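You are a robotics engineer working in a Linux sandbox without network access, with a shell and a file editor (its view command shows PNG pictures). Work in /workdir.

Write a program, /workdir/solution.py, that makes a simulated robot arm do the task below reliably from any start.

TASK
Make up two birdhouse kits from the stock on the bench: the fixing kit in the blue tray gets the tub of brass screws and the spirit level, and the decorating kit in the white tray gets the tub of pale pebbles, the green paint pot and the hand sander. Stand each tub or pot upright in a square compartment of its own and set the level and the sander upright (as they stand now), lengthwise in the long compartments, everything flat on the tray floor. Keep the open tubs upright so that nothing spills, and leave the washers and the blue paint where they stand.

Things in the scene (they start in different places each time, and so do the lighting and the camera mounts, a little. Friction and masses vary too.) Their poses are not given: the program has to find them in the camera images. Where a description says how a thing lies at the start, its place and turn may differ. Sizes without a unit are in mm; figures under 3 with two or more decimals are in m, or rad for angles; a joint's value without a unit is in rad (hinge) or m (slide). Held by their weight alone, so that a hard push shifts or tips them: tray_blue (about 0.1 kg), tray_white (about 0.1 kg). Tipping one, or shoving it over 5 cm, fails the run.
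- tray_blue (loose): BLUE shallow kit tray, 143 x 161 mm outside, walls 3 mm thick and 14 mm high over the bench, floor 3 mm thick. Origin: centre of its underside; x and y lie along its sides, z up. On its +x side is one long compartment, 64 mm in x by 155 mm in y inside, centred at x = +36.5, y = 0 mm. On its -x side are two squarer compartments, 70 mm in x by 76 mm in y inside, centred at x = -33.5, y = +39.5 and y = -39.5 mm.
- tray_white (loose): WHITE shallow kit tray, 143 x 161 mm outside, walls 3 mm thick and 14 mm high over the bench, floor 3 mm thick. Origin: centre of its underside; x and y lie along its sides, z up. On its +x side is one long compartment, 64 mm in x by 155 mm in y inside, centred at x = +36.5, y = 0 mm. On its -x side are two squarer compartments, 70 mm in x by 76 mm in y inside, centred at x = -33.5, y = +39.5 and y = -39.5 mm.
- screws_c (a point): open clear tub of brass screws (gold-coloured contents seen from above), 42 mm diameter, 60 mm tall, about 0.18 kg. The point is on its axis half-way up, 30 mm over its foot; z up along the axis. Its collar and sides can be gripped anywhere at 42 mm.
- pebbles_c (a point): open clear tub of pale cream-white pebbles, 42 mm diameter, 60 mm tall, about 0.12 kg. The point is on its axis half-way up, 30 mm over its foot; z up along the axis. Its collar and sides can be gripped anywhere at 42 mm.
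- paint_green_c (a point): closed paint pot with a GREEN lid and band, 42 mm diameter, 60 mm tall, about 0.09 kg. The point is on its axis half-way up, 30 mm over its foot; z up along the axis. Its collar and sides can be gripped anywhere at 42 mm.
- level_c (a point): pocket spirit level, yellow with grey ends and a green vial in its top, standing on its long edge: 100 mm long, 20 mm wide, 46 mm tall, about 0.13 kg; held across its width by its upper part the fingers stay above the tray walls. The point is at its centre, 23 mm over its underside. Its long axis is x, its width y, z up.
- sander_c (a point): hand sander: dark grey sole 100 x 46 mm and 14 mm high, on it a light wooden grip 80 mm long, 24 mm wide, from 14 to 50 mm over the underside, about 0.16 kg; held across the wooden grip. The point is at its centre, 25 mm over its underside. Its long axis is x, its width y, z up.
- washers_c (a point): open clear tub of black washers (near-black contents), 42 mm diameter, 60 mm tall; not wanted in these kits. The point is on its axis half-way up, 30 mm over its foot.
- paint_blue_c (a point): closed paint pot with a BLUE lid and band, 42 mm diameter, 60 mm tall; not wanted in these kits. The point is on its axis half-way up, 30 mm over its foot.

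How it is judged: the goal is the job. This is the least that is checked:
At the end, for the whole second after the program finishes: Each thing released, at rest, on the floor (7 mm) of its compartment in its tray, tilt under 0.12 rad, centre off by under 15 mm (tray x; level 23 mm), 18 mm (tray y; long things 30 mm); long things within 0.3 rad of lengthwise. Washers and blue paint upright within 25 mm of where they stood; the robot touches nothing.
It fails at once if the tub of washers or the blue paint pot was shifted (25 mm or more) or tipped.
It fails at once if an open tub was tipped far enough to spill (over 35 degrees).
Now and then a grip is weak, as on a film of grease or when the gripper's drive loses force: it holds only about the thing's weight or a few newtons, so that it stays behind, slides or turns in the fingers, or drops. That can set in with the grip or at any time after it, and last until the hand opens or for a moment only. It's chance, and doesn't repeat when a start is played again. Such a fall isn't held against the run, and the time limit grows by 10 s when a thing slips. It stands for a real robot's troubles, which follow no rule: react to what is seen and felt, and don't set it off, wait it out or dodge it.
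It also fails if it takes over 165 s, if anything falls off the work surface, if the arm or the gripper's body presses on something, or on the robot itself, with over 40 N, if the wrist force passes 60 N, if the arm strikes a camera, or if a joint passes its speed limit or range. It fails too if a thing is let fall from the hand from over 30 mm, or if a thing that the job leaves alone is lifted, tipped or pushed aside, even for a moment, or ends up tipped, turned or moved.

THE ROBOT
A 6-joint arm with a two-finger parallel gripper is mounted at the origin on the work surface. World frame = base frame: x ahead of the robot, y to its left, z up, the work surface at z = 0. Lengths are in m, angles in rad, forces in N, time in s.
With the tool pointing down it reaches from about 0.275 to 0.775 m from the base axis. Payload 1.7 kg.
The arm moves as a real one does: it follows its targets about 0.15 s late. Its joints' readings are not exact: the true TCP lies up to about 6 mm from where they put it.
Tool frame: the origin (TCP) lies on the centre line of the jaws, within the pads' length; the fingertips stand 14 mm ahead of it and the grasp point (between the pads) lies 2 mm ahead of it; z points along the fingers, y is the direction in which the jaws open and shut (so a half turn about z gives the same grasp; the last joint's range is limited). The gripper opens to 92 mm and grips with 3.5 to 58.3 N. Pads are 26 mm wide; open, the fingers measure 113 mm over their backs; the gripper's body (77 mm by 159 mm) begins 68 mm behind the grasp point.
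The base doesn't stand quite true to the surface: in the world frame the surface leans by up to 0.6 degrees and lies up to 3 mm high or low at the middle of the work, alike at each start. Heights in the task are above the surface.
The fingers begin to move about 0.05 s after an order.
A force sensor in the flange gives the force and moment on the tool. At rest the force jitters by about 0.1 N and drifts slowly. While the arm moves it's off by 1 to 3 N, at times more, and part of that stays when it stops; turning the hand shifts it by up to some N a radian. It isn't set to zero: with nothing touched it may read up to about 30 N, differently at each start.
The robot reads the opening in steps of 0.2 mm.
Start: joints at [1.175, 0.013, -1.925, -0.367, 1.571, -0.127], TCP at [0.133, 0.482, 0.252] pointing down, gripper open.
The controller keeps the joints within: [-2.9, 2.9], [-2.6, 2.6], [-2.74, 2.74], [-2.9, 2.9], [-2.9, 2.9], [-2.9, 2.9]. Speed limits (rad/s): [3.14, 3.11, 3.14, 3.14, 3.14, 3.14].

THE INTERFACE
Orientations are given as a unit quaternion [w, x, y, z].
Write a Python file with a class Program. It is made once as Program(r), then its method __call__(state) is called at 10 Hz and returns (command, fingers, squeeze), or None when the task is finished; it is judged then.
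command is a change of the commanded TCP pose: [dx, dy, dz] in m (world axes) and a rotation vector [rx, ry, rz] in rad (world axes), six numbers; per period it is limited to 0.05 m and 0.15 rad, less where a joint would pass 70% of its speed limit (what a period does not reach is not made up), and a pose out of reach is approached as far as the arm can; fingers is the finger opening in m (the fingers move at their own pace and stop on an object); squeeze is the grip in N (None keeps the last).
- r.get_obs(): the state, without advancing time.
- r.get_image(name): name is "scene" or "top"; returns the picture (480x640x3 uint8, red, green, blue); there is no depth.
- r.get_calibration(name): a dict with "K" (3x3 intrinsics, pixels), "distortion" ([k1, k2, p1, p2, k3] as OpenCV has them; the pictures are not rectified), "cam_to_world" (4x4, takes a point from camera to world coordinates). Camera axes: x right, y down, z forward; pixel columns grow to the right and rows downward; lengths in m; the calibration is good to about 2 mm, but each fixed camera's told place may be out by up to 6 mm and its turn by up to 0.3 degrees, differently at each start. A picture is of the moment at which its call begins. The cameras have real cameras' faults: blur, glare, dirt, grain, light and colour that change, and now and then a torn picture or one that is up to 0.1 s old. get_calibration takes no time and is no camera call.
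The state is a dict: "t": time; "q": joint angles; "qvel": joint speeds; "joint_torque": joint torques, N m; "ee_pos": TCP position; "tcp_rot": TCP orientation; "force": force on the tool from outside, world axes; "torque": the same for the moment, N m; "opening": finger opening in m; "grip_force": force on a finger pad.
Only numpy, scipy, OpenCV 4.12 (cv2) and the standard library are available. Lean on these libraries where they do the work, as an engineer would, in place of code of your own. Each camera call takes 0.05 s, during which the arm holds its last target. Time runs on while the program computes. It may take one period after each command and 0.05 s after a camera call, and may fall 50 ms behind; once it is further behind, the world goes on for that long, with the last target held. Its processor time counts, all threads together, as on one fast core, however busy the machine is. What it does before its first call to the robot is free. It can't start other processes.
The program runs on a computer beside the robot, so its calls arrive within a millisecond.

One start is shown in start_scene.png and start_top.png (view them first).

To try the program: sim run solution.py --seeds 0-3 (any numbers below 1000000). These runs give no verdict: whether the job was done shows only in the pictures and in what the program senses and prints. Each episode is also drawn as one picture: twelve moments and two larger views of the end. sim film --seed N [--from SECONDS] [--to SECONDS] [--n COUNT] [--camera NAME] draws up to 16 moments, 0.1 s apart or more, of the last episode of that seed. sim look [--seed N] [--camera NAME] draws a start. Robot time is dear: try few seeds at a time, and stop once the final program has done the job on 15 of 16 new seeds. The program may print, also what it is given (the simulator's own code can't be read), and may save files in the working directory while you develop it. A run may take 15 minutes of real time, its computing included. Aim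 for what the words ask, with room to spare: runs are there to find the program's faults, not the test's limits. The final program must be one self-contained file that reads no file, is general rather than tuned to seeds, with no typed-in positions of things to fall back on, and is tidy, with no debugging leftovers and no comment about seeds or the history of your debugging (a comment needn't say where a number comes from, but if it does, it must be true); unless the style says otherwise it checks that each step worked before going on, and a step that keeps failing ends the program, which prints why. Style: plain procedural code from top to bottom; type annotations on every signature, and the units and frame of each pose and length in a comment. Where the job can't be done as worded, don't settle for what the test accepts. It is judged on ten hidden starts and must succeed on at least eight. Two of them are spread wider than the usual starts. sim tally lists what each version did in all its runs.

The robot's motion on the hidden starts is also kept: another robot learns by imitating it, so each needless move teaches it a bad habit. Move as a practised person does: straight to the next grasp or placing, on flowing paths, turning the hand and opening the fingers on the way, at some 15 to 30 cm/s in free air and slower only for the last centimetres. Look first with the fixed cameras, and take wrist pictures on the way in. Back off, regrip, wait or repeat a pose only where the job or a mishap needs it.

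View /workdir/start_scene.png

View /workdir/start_top.png

```bash
cd /workdir; ls -la; sim --help; sim run --help; sim look --help; sim film --help; nproc; python3 -c "import cv2,scipy,numpy;print(cv2.__version__,scipy.__version__,numpy.__version__)"
```

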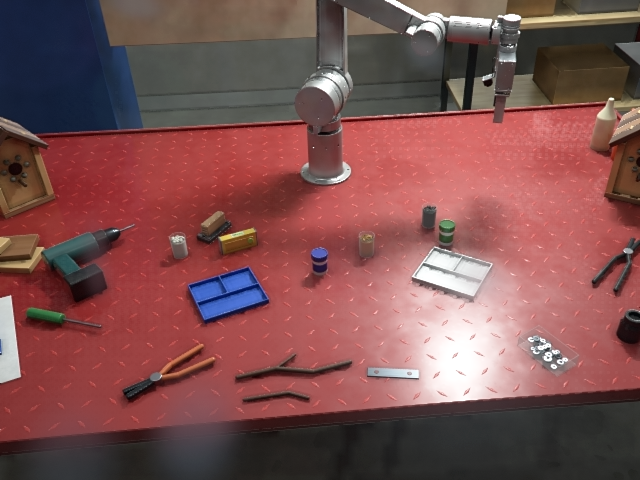

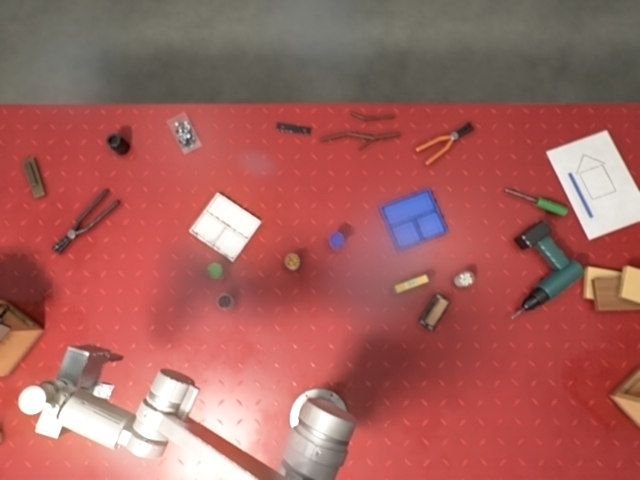

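```text
total 736
drwxr-xr-x  3 agent agent   4096 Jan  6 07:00 .
drwxr-xr-x 23 root  root    4096 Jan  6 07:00 ..
drwxr-xr-x  2 agent agent   4096 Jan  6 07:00 pics
-rw-r--r--  1 agent agent 384607 Jan  1  1970 start_scene.png
-rw-r--r--  1 agent agent 355655 Jan  1  1970 start_top.png
usage: sim [-h] {run,look,film,tally} ...

positional arguments:
  {run,look,film,tally}

options:
  -h, --help            show this help message and exit
usage: sim run [-h] [--seeds SEEDS] [--film] program

positional arguments:
  program

options:
  -h, --help     show this help message and exit
  --seeds SEEDS
  --film
usage: sim look [-h] [--seed SEED] [--camera CAMERA]

options:
  -h, --help       show this help message and exit
  --seed SEED
  --camera CAMERA
usage: sim film [-h] [--seed SEED] [--from START] [--to STOP] [--n N]
                [--camera CAMERA]

options:
  -h, --help       show this help message and exit
  --seed SEED
  --from START
  --to STOP
  --n N
  --camera CAMERA
4
4.12.0 1.16.1 2.3.5
```

```bash
cd /workdir; mkdir -p data; cat > grab.py <<'E'
import numpy as np, cv2, pickle, os, time
class Program:
    def __init__(s,r):
        s.r=r
    def __call__(s,st):
        r=s.r
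        d={'st':st,'cal':{n:r.get_calibration(n) for n in('scene','top')},'im':{n:[] for n in('scene','top')}}
        for i in range(4):
            for n in('scene','top'): d['im'][n].append(r.get_image(n))
        k=len(os.listdir('/workdir/data'))
        pickle.dump(d,open('/workdir/data/g%03d_%d.pkl'%(k,os.getpid()),'wb'))
        print(st,d['cal'])
        return None
E
time sim run grab.py --seeds 0-1; ls data pics; sim look --seed 2; sim look --seed 2 --camera top; sim tally
```

```text
seed 0: ran (1.7 s)
  peaks (forces smoothed over 0.04 s; joint_speed as a share of its limit): {'wrist_N': 0.02, 'joint_speed': 0.0}
  printed:
    {'t': 0.0, 'q': array([ 1.1751978 ,  0.01329355, -1.92600941, -0.36720014,  1.57080079,
           -0.12680899]), 'qvel': array([ 0.00197991, -0.0010164 , -0.00351141, -0.00077284, -0.00271791,
            0.00017425]), 'joint_torque': array([-1.49516179e-02, -1.73063834e+01,  1.30700338e+01, -3.17352075e+00,
           -3.99265978e-03,  3.75974968e-03]), 'ee_pos': array([0.13267941, 0.48181631, 0.25195483]), 'tcp_rot': array([ 3.25031645e-04,  7.95475988e-01,  6.05984757e-01, -5.66651703e-04]), 'force': array([  3.51807634,   6.65284887, -11.13657507]), 'torque': array([ 0.17032589, -0.21369023, -0.07250705]), 'grip_force': 0.0, 'opening': 0.091905} {'scene': {'K': array([[662.2,   0. , 337.2],
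           [  0. , 662.2, 257.1],
           [  0. ,   0. ,   1. ]]), 'distortion': array([0.0486, 0.    , 0.    , 0.    , 0.    ]), 'cam_to_world': array([[ 0.07401516,  0.61123875, -0.78797776,  1.79904272],
           [ 0.99718502, -0.03586088,  0.06584862, -0.09452853],
           [ 0.01199166, -0.79063341, -0.61217237,  1.06993843],
           [ 0.        ,  0.        ,  0.        ,  1.        ]])}, 'top': {'K': array([[425.72,   0.  , 319.5 ],
           [  0.  , 425.72, 239.5 ],
           [  0.  ,   0.  ,   1.  ]]), 'distortion': array([-0.05,  0.06,  0.  ,  0.  ,  0.  ]), 'cam_to_world': array([[-0.00728695, -0.98070095,  0.19537794,  0.26091012],
           [-0.99996303,  0.00803821,  0.00305253, -0.00703365],
           [-0.00456411, -0.19534848, -0.98072327,  1.24600607],
           [ 0.        ,  0.        ,  0.        ,  1.        ]])}}
seed 1: ran (1.7 s)
  peaks (forces smoothed over 0.04 s; joint_speed as a share of its limit): {'wrist_N': 0.02, 'joint_speed': 0.0}
  printed:
    {'t': 0.0, 'q': array([ 1.17520177,  0.01329718, -1.92601494, -0.36720408,  1.57080191,
           -0.1267985 ]), 'qvel': array([-0.00032995,  0.00061189, -0.00301876,  0.00047833,  0.00370972,
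            0.00308877]), 'joint_torque': array([-1.29805682e-02, -1.73183023e+01,  1.30745324e+01, -3.17217092e+00,
            6.05137060e-03,  8.58828227e-03]), 'ee_pos': array([0.13267691, 0.48181601, 0.25195109]), 'tcp_rot': array([ 3.25856195e-04,  7.95477963e-01,  6.05982162e-01, -5.69187059e-04]), 'force': array([ 0.96063471, -6.41999479, -2.87381129]), 'torque': array([-0.06083654,  0.02923753, -0.06619284]), 'grip_force': 0.0, 'opening': 0.091905} {'scene': {'K': array([[662.2,   0. , 337.2],
           [  0. , 662.2, 257.1],
           [  0. ,   0. ,   1. ]]), 'distortion': array([0.0486, 0.    , 0.    , 0.    , 0.    ]), 'cam_to_world': array([[ 0.09342781,  0.59846151, -0.79568528,  1.80220531],
           [ 0.99554798, -0.04614567,  0.08218759, -0.11797715],
           [ 0.01246868, -0.79982148, -0.60010844,  1.03297749],
           [ 0.        ,  0.        ,  0.        ,  1.        ]])}, 'top': {'K': array([[425.72,   0.  , 319.5 ],
           [  0.  , 425.72, 239.5 ],
           [  0.  ,   0.  ,   1.  ]]), 'distortion': array([-0.05,  0.06,  0.  ,  0.  ,  0.  ]), 'cam_to_world': array([[-0.04036122, -0.97858656,  0.20183981,  0.2425384 ],
           [-0.99908515,  0.04238319,  0.00570413,  0.00308954],
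           [-0.0141366 , -0.20142493, -0.97940194,  1.26779861],
           [ 0.        ,  0.        ,  0.        ,  1.        ]])}}
2 run
data:
g000_813.pkl
g001_812.pkl

pics:
picture: /workdir/pics/look_1.png
picture: /workdir/pics/look_2.png
version 1, grab.py: 2 runs, on seeds 0-1; peak wrist force 0 N, highest fall 0 mm, largest shift of a thing to be left alone 0 mm
The program as it stands hasn't run.

real	0m9.634s
user	0m0.024s
sys	0m0.012s
```

```bash
cd /workdir; sed -i '/print(st/d' grab.py; sim run grab.py --seeds 2-15 | grep -c ran; ls data; cat > v.py <<'E'
import pickle,glob,cv2,numpy as np
fs=sorted(glob.glob('data/g*.pkl'))
for n in('top','scene'):
  for p in range(2):
    ims=[pickle.load(open(f,'rb'))['im'][n][0][...,::-1] for f in fs[p*8:p*8+8]]
    ims=[i[100:400,60:580] for i in ims]
    cv2.imwrite(f'pics/m_{n}{p}.png',np.vstack([np.hstack(ims[i:i+2]) for i in range(0,8,2)]))
E
python3 v.py
```

View /workdir/pics/m_top0.png

View /workdir/pics/m_scene0.png

View /workdir/pics/m_top1.png

View /workdir/pics/m_scene1.png

```text
14
g000_813.pkl
g001_812.pkl
g002_1820.pkl
g003_1824.pkl
g004_1821.pkl
g005_1819.pkl
g006_3153.pkl
g007_3455.pkl
g008_3460.pkl
g009_3454.pkl
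g010_4499.pkl
g011_5087.pkl
g012_5090.pkl
g013_5093.pkl
g014_6039.pkl
g015_6692.pkl
```

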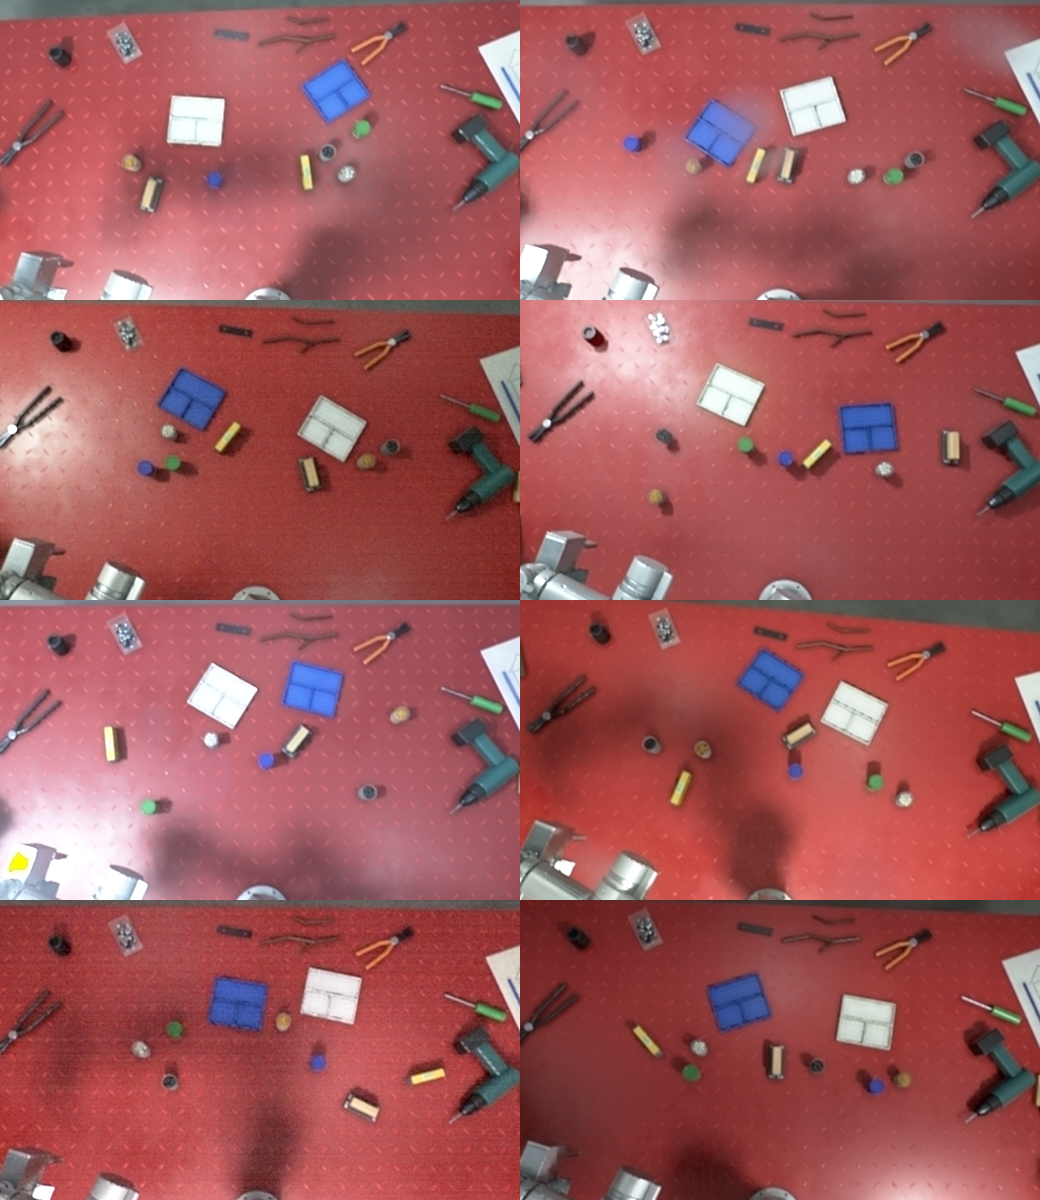

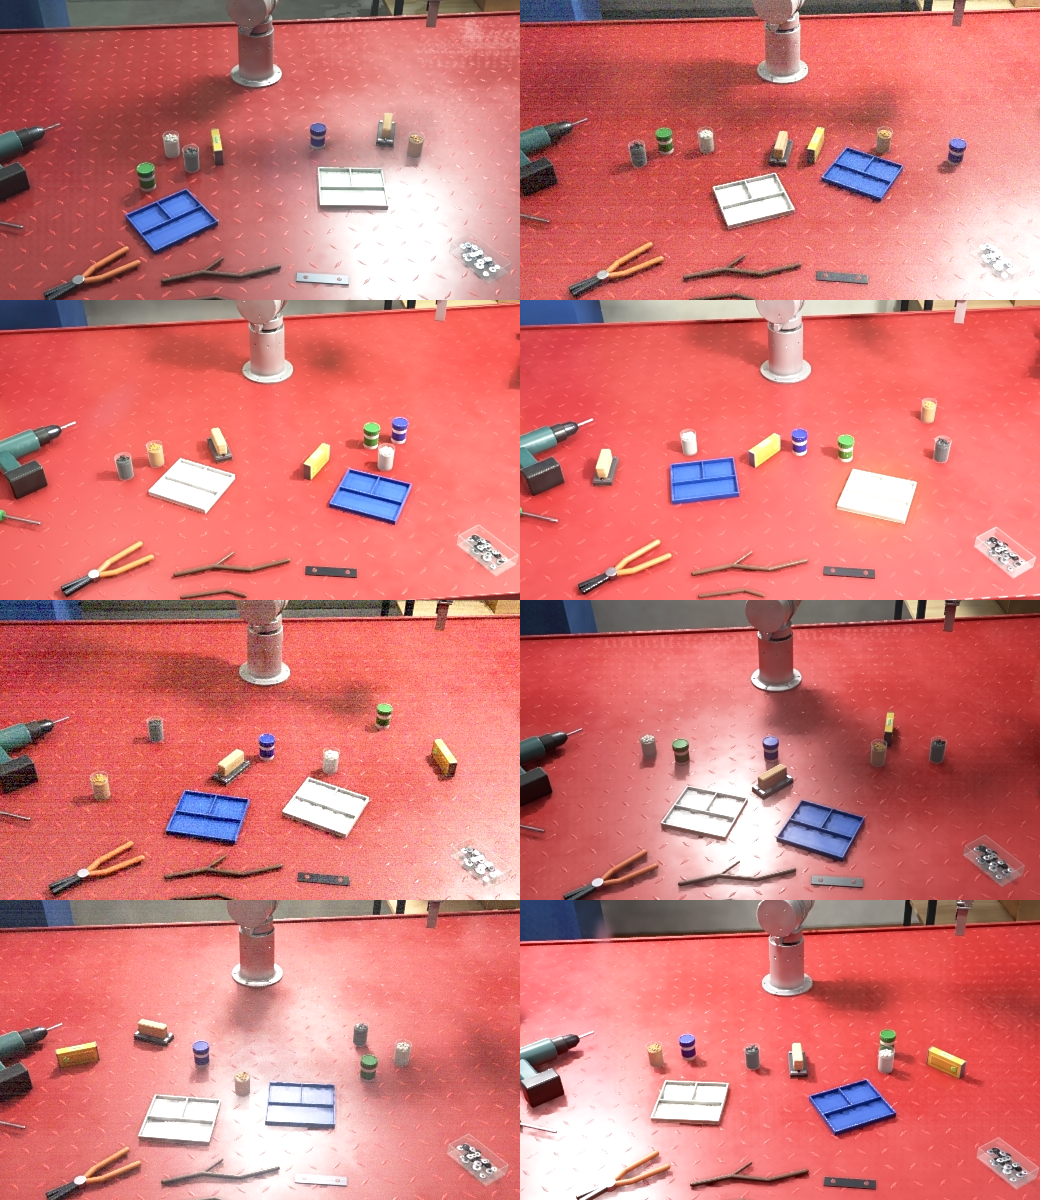

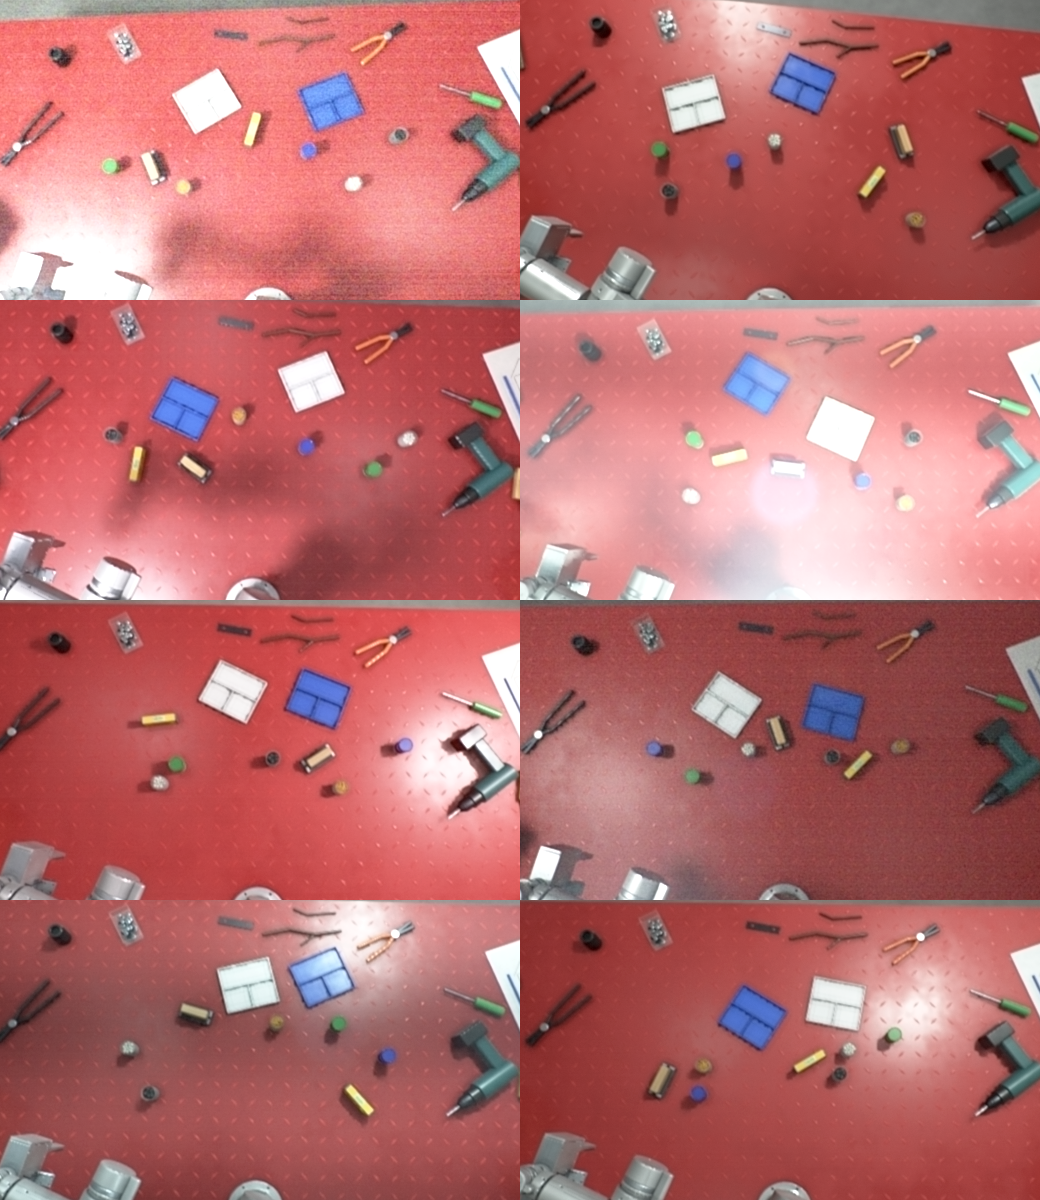

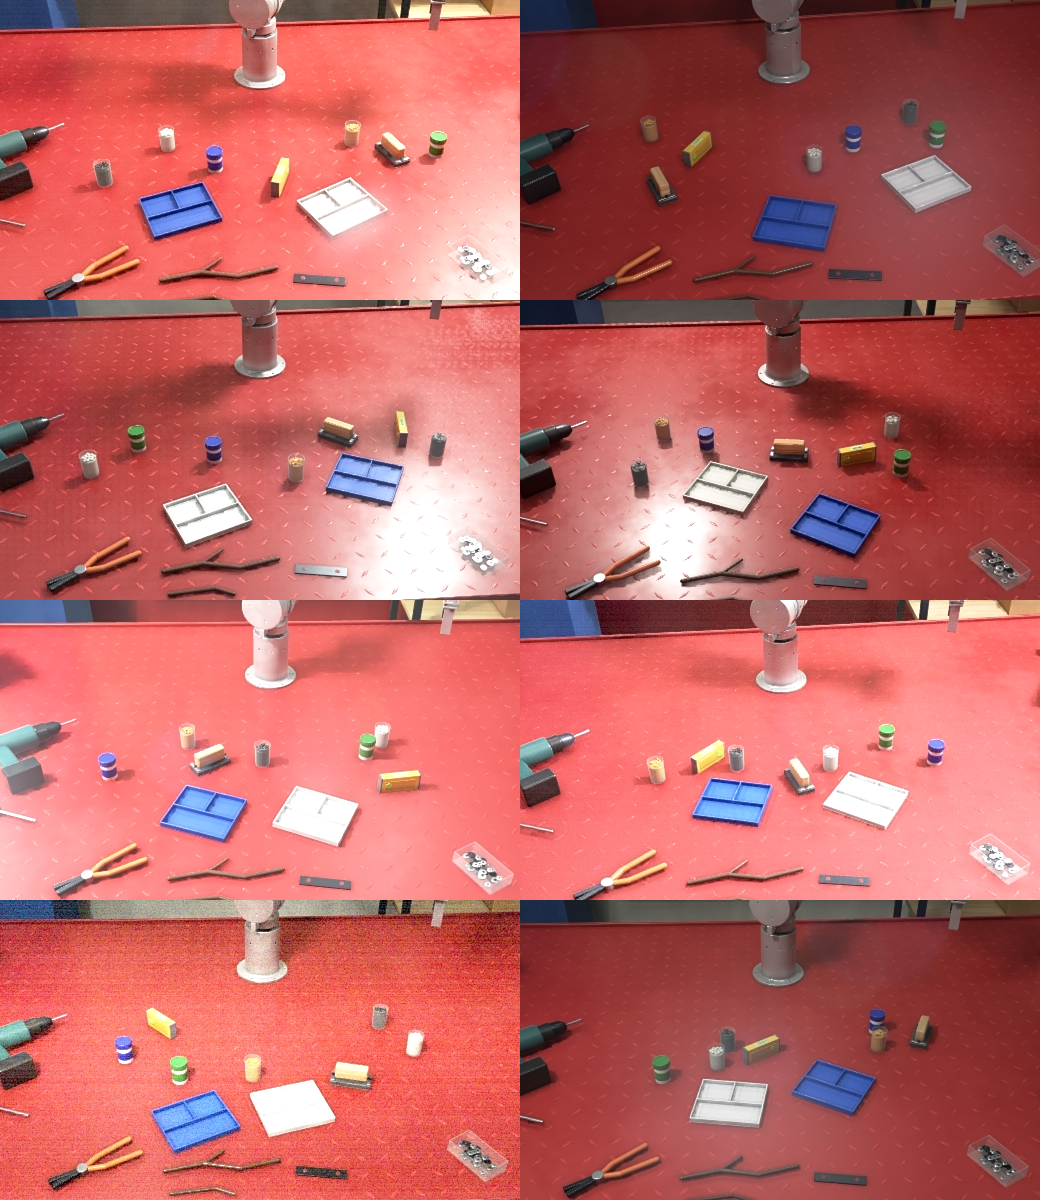

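```bash
cd /workdir; cat > v.py <<'E'
import pickle,glob,cv2,numpy as np
fs=sorted(glob.glob('data/g*.pkl'))
def L(i,n): return np.mean(pickle.load(open(fs[i],'rb'))['im'][n],0)[...,::-1].astype(np.uint8)
a=L(15,'top')[170:330,190:490];b=L(15,'scene')[190:350,170:490]
cv2.imwrite('pics/z0.png',np.vstack([cv2.resize(a,(1400,746),interpolation=cv2.INTER_CUBIC),cv2.resize(b,(1400,700),interpolation=cv2.INTER_CUBIC)]))
a=L(11,'top')[150:330,200:490];b=L(11,'scene')[200:370,160:470]
cv2.imwrite('pics/z1.png',np.vstack([cv2.resize(a,(1300,800),interpolation=cv2.INTER_CUBIC),cv2.resize(b,(1300,700),interpolation=cv2.INTER_CUBIC)]))
for f in fs:
    d=pickle.load(open(f,'rb'))
    print(f,[np.round(np.mean(d['im'][n],(1,2,3)),1) for n in('top','scene')],[np.round(np.abs(np.diff(np.float32(d['im'][n]),axis=0)).mean((1,2,3)),1) for n in('top','scene')])
E
python3 v.py
```

View /workdir/pics/z0.png

View /workdir/pics/z1.png

```text
data/g000_813.pkl [array([131.1, 131.2, 131.1, 131.1]), array([112.9, 111.6, 113.4, 112.4])] [array([0.7, 0.7, 0.7], dtype=float32), array([2.3, 2.7, 2.5], dtype=float32)]
data/g001_812.pkl [array([125.5, 125.5, 125.5, 125.5]), array([128.6, 136.4, 135.6, 128.5])] [array([0.7, 0.7, 0.7], dtype=float32), array([13.1, 12.4, 13.3], dtype=float32)]
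data/g002_1820.pkl [array([96.7, 97.3, 98.2, 98.2]), array([136. , 135.9, 135.2, 135.1])] [array([3.9, 3.8, 3.9], dtype=float32), array([1.6, 1.8, 1.5], dtype=float32)]
data/g003_1824.pkl [array([112.9, 112.8, 112.8, 112.8]), array([145.6, 146.2, 148. , 147.8])] [array([1.2, 1.2, 1.2], dtype=float32), array([1.9, 2.3, 1.8], dtype=float32)]
data/g004_1821.pkl [array([143.9, 143.9, 143.9, 143.9]), array([126.5, 126.6, 125.7, 126.7])] [array([0.6, 0.6, 0.6], dtype=float32), array([12.7, 12.7, 12.7], dtype=float32)]
data/g005_1819.pkl [array([104.2, 105.7, 107.1, 106.8]), array([99.8, 98.6, 98.7, 99.7])] [array([4.1, 4. , 3.7], dtype=float32), array([4.1, 4. , 4.3], dtype=float32)]
data/g006_3153.pkl [array([109.5, 108.2, 107. , 107.1]), array([138.8, 139.7, 139.2, 139.1])] [array([5.2, 5.2, 5. ], dtype=float32), array([5.1, 5.1, 5.1], dtype=float32)]
data/g007_3455.pkl [array([86.9, 87.8, 86. , 83.8]), array([130.2, 130.2, 130.2, 130.4])] [array([4.8, 5.1, 5.3], dtype=float32), array([0.4, 0.4, 0.4], dtype=float32)]
data/g008_3460.pkl [array([171.2, 171. , 171.3, 171.4]), array([132. , 130. , 131. , 130.1])] [array([6. , 5.9, 6. ], dtype=float32), array([3.1, 2.7, 2.7], dtype=float32)]
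data/g009_3454.pkl [array([108.4, 108.4, 108.2, 108. ]), array([63.4, 63.4, 64. , 63.4])] [array([0.9, 0.9, 0.9], dtype=float32), array([0.8, 0.9, 0.9], dtype=float32)]
data/g010_4499.pkl [array([131.2, 131.3, 131.2, 131.2]), array([118.7, 117.7, 117.9, 117.6])] [array([1.3, 1.3, 1.3], dtype=float32), array([1.8, 1.6, 1.6], dtype=float32)]
data/g011_5087.pkl [array([197. , 189.6, 186. , 190.2]), array([86.4, 86.4, 86.4, 86.4])] [array([18. , 16. , 16.5], dtype=float32), array([0.5, 0.5, 0.5], dtype=float32)]
data/g012_5090.pkl [array([126.4, 126.4, 126.4, 126.4]), array([152.5, 152.9, 152.1, 151.3])] [array([1.2, 1.2, 1.2], dtype=float32), array([0.9, 1. , 1.1], dtype=float32)]
data/g013_5093.pkl [array([100.9, 100.7, 100.7, 100.7]), array([144.2, 143.2, 143.6, 142.8])] [array([3.3, 3.3, 3.3], dtype=float32), array([2.9, 2.8, 2.8], dtype=float32)]
data/g014_6039.pkl [array([112.6, 113.4, 118.7, 121.9]), array([130.8, 122.8, 130.5, 139.3])] [array([11.4, 12.7, 12.2], dtype=float32), array([17.4, 17.5, 18.3], dtype=float32)]
data/g015_6692.pkl [array([108.3, 108.3, 108.3, 108.3]), array([77.9, 77.8, 77.6, 78. ])] [array([1., 1., 1.], dtype=float32), array([1.6, 1.5, 1.6], dtype=float32)]
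```

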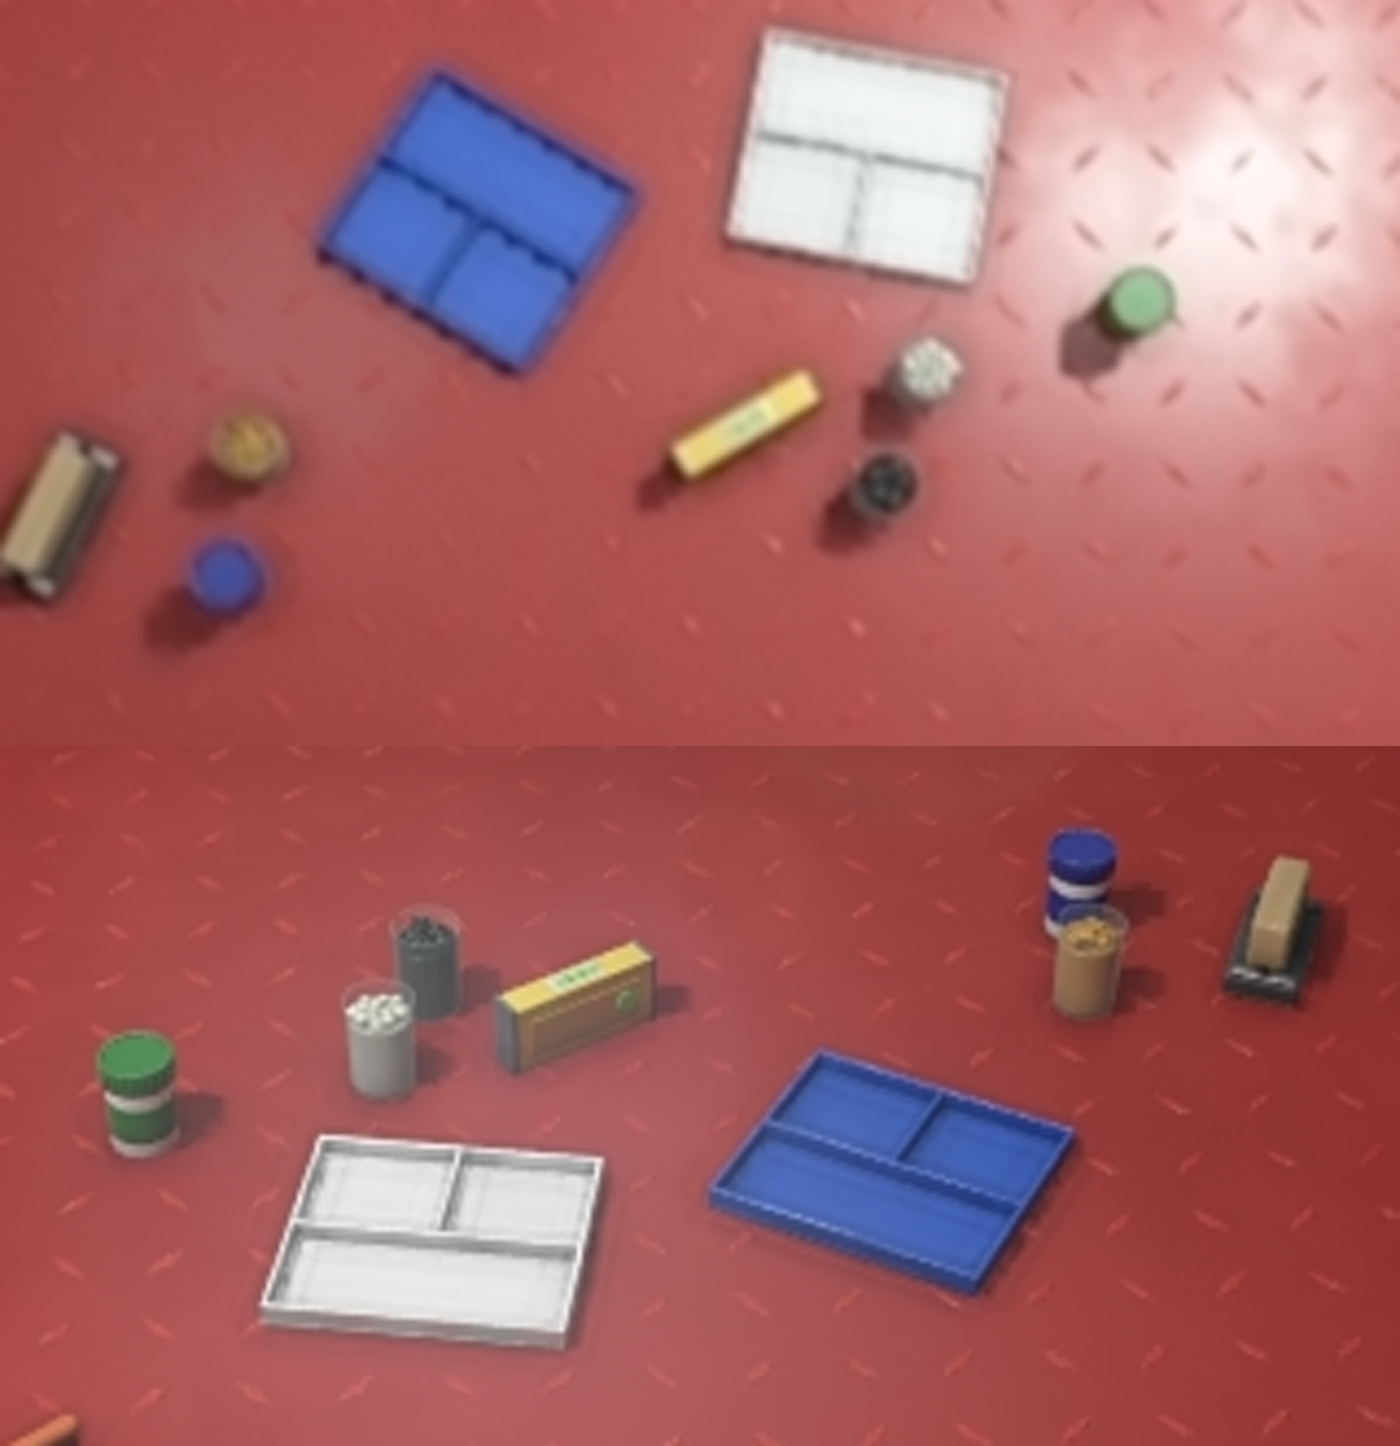

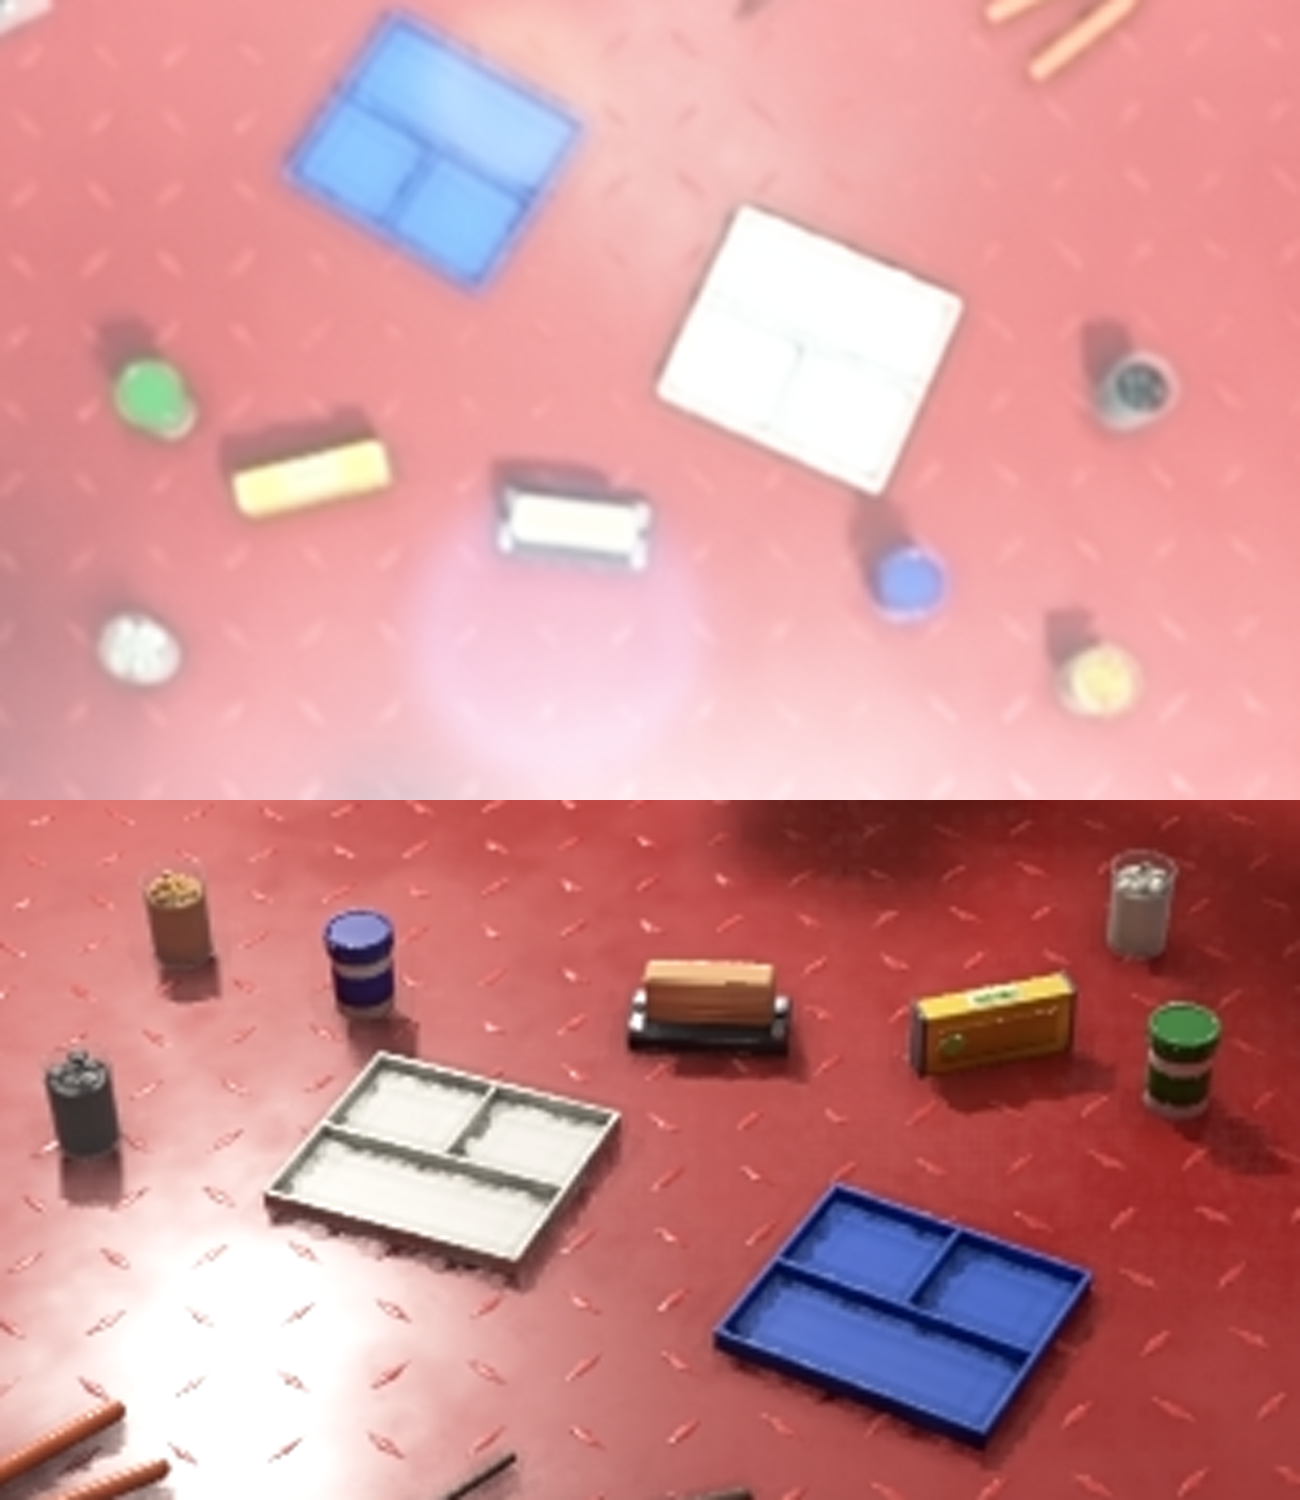

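```bash
cd /workdir; cat > v.py <<'E'
import pickle,glob,cv2,numpy as np
fs=sorted(glob.glob('data/g*.pkl'))
def ortho(d,n,h=0.03):
    c=d['cal'][n]; im=np.median(d['im'][n],0).astype(np.float32)
    im=cv2.undistort(im,c['K'],c['distortion'])
    P=c['K']@np.linalg.inv(c['cam_to_world'])[:3]
    X,Y=np.meshgrid(np.arange(.85,.1,-.003),np.arange(.7,-.7,-.003),indexing='ij')
    u=np.stack([X,Y,X*0+h,X*0+1],-1)@P.T
    return cv2.remap(im,np.float32(u[...,:2]/u[...,2:]),None,cv2.INTER_LINEAR)
rows=[]
for i in (0,3,8,11,12,14):
    d=pickle.load(open(fs[i],'rb')); row=[]
    for n in('top','scene'):
        o=cv2.GaussianBlur(ortho(d,n),(0,0),.8)
        a=(o[...,0]-o[...,1])/(o[...,0]+o[...,1]+10); b=(o[...,1]-o[...,2])/(o[...,2]+o[...,1]+10)
        row+=[np.clip(np.dstack([128-b*400,128+b*400,100+a*300]),0,255)]
        row+=[np.clip(np.dstack([60+a*400]*3),0,255)]
    rows.append(np.hstack(row))
cv2.imwrite('pics/f.png',np.vstack(rows).astype(np.uint8))
E
python3 v.py
```

View /workdir/pics/f.png

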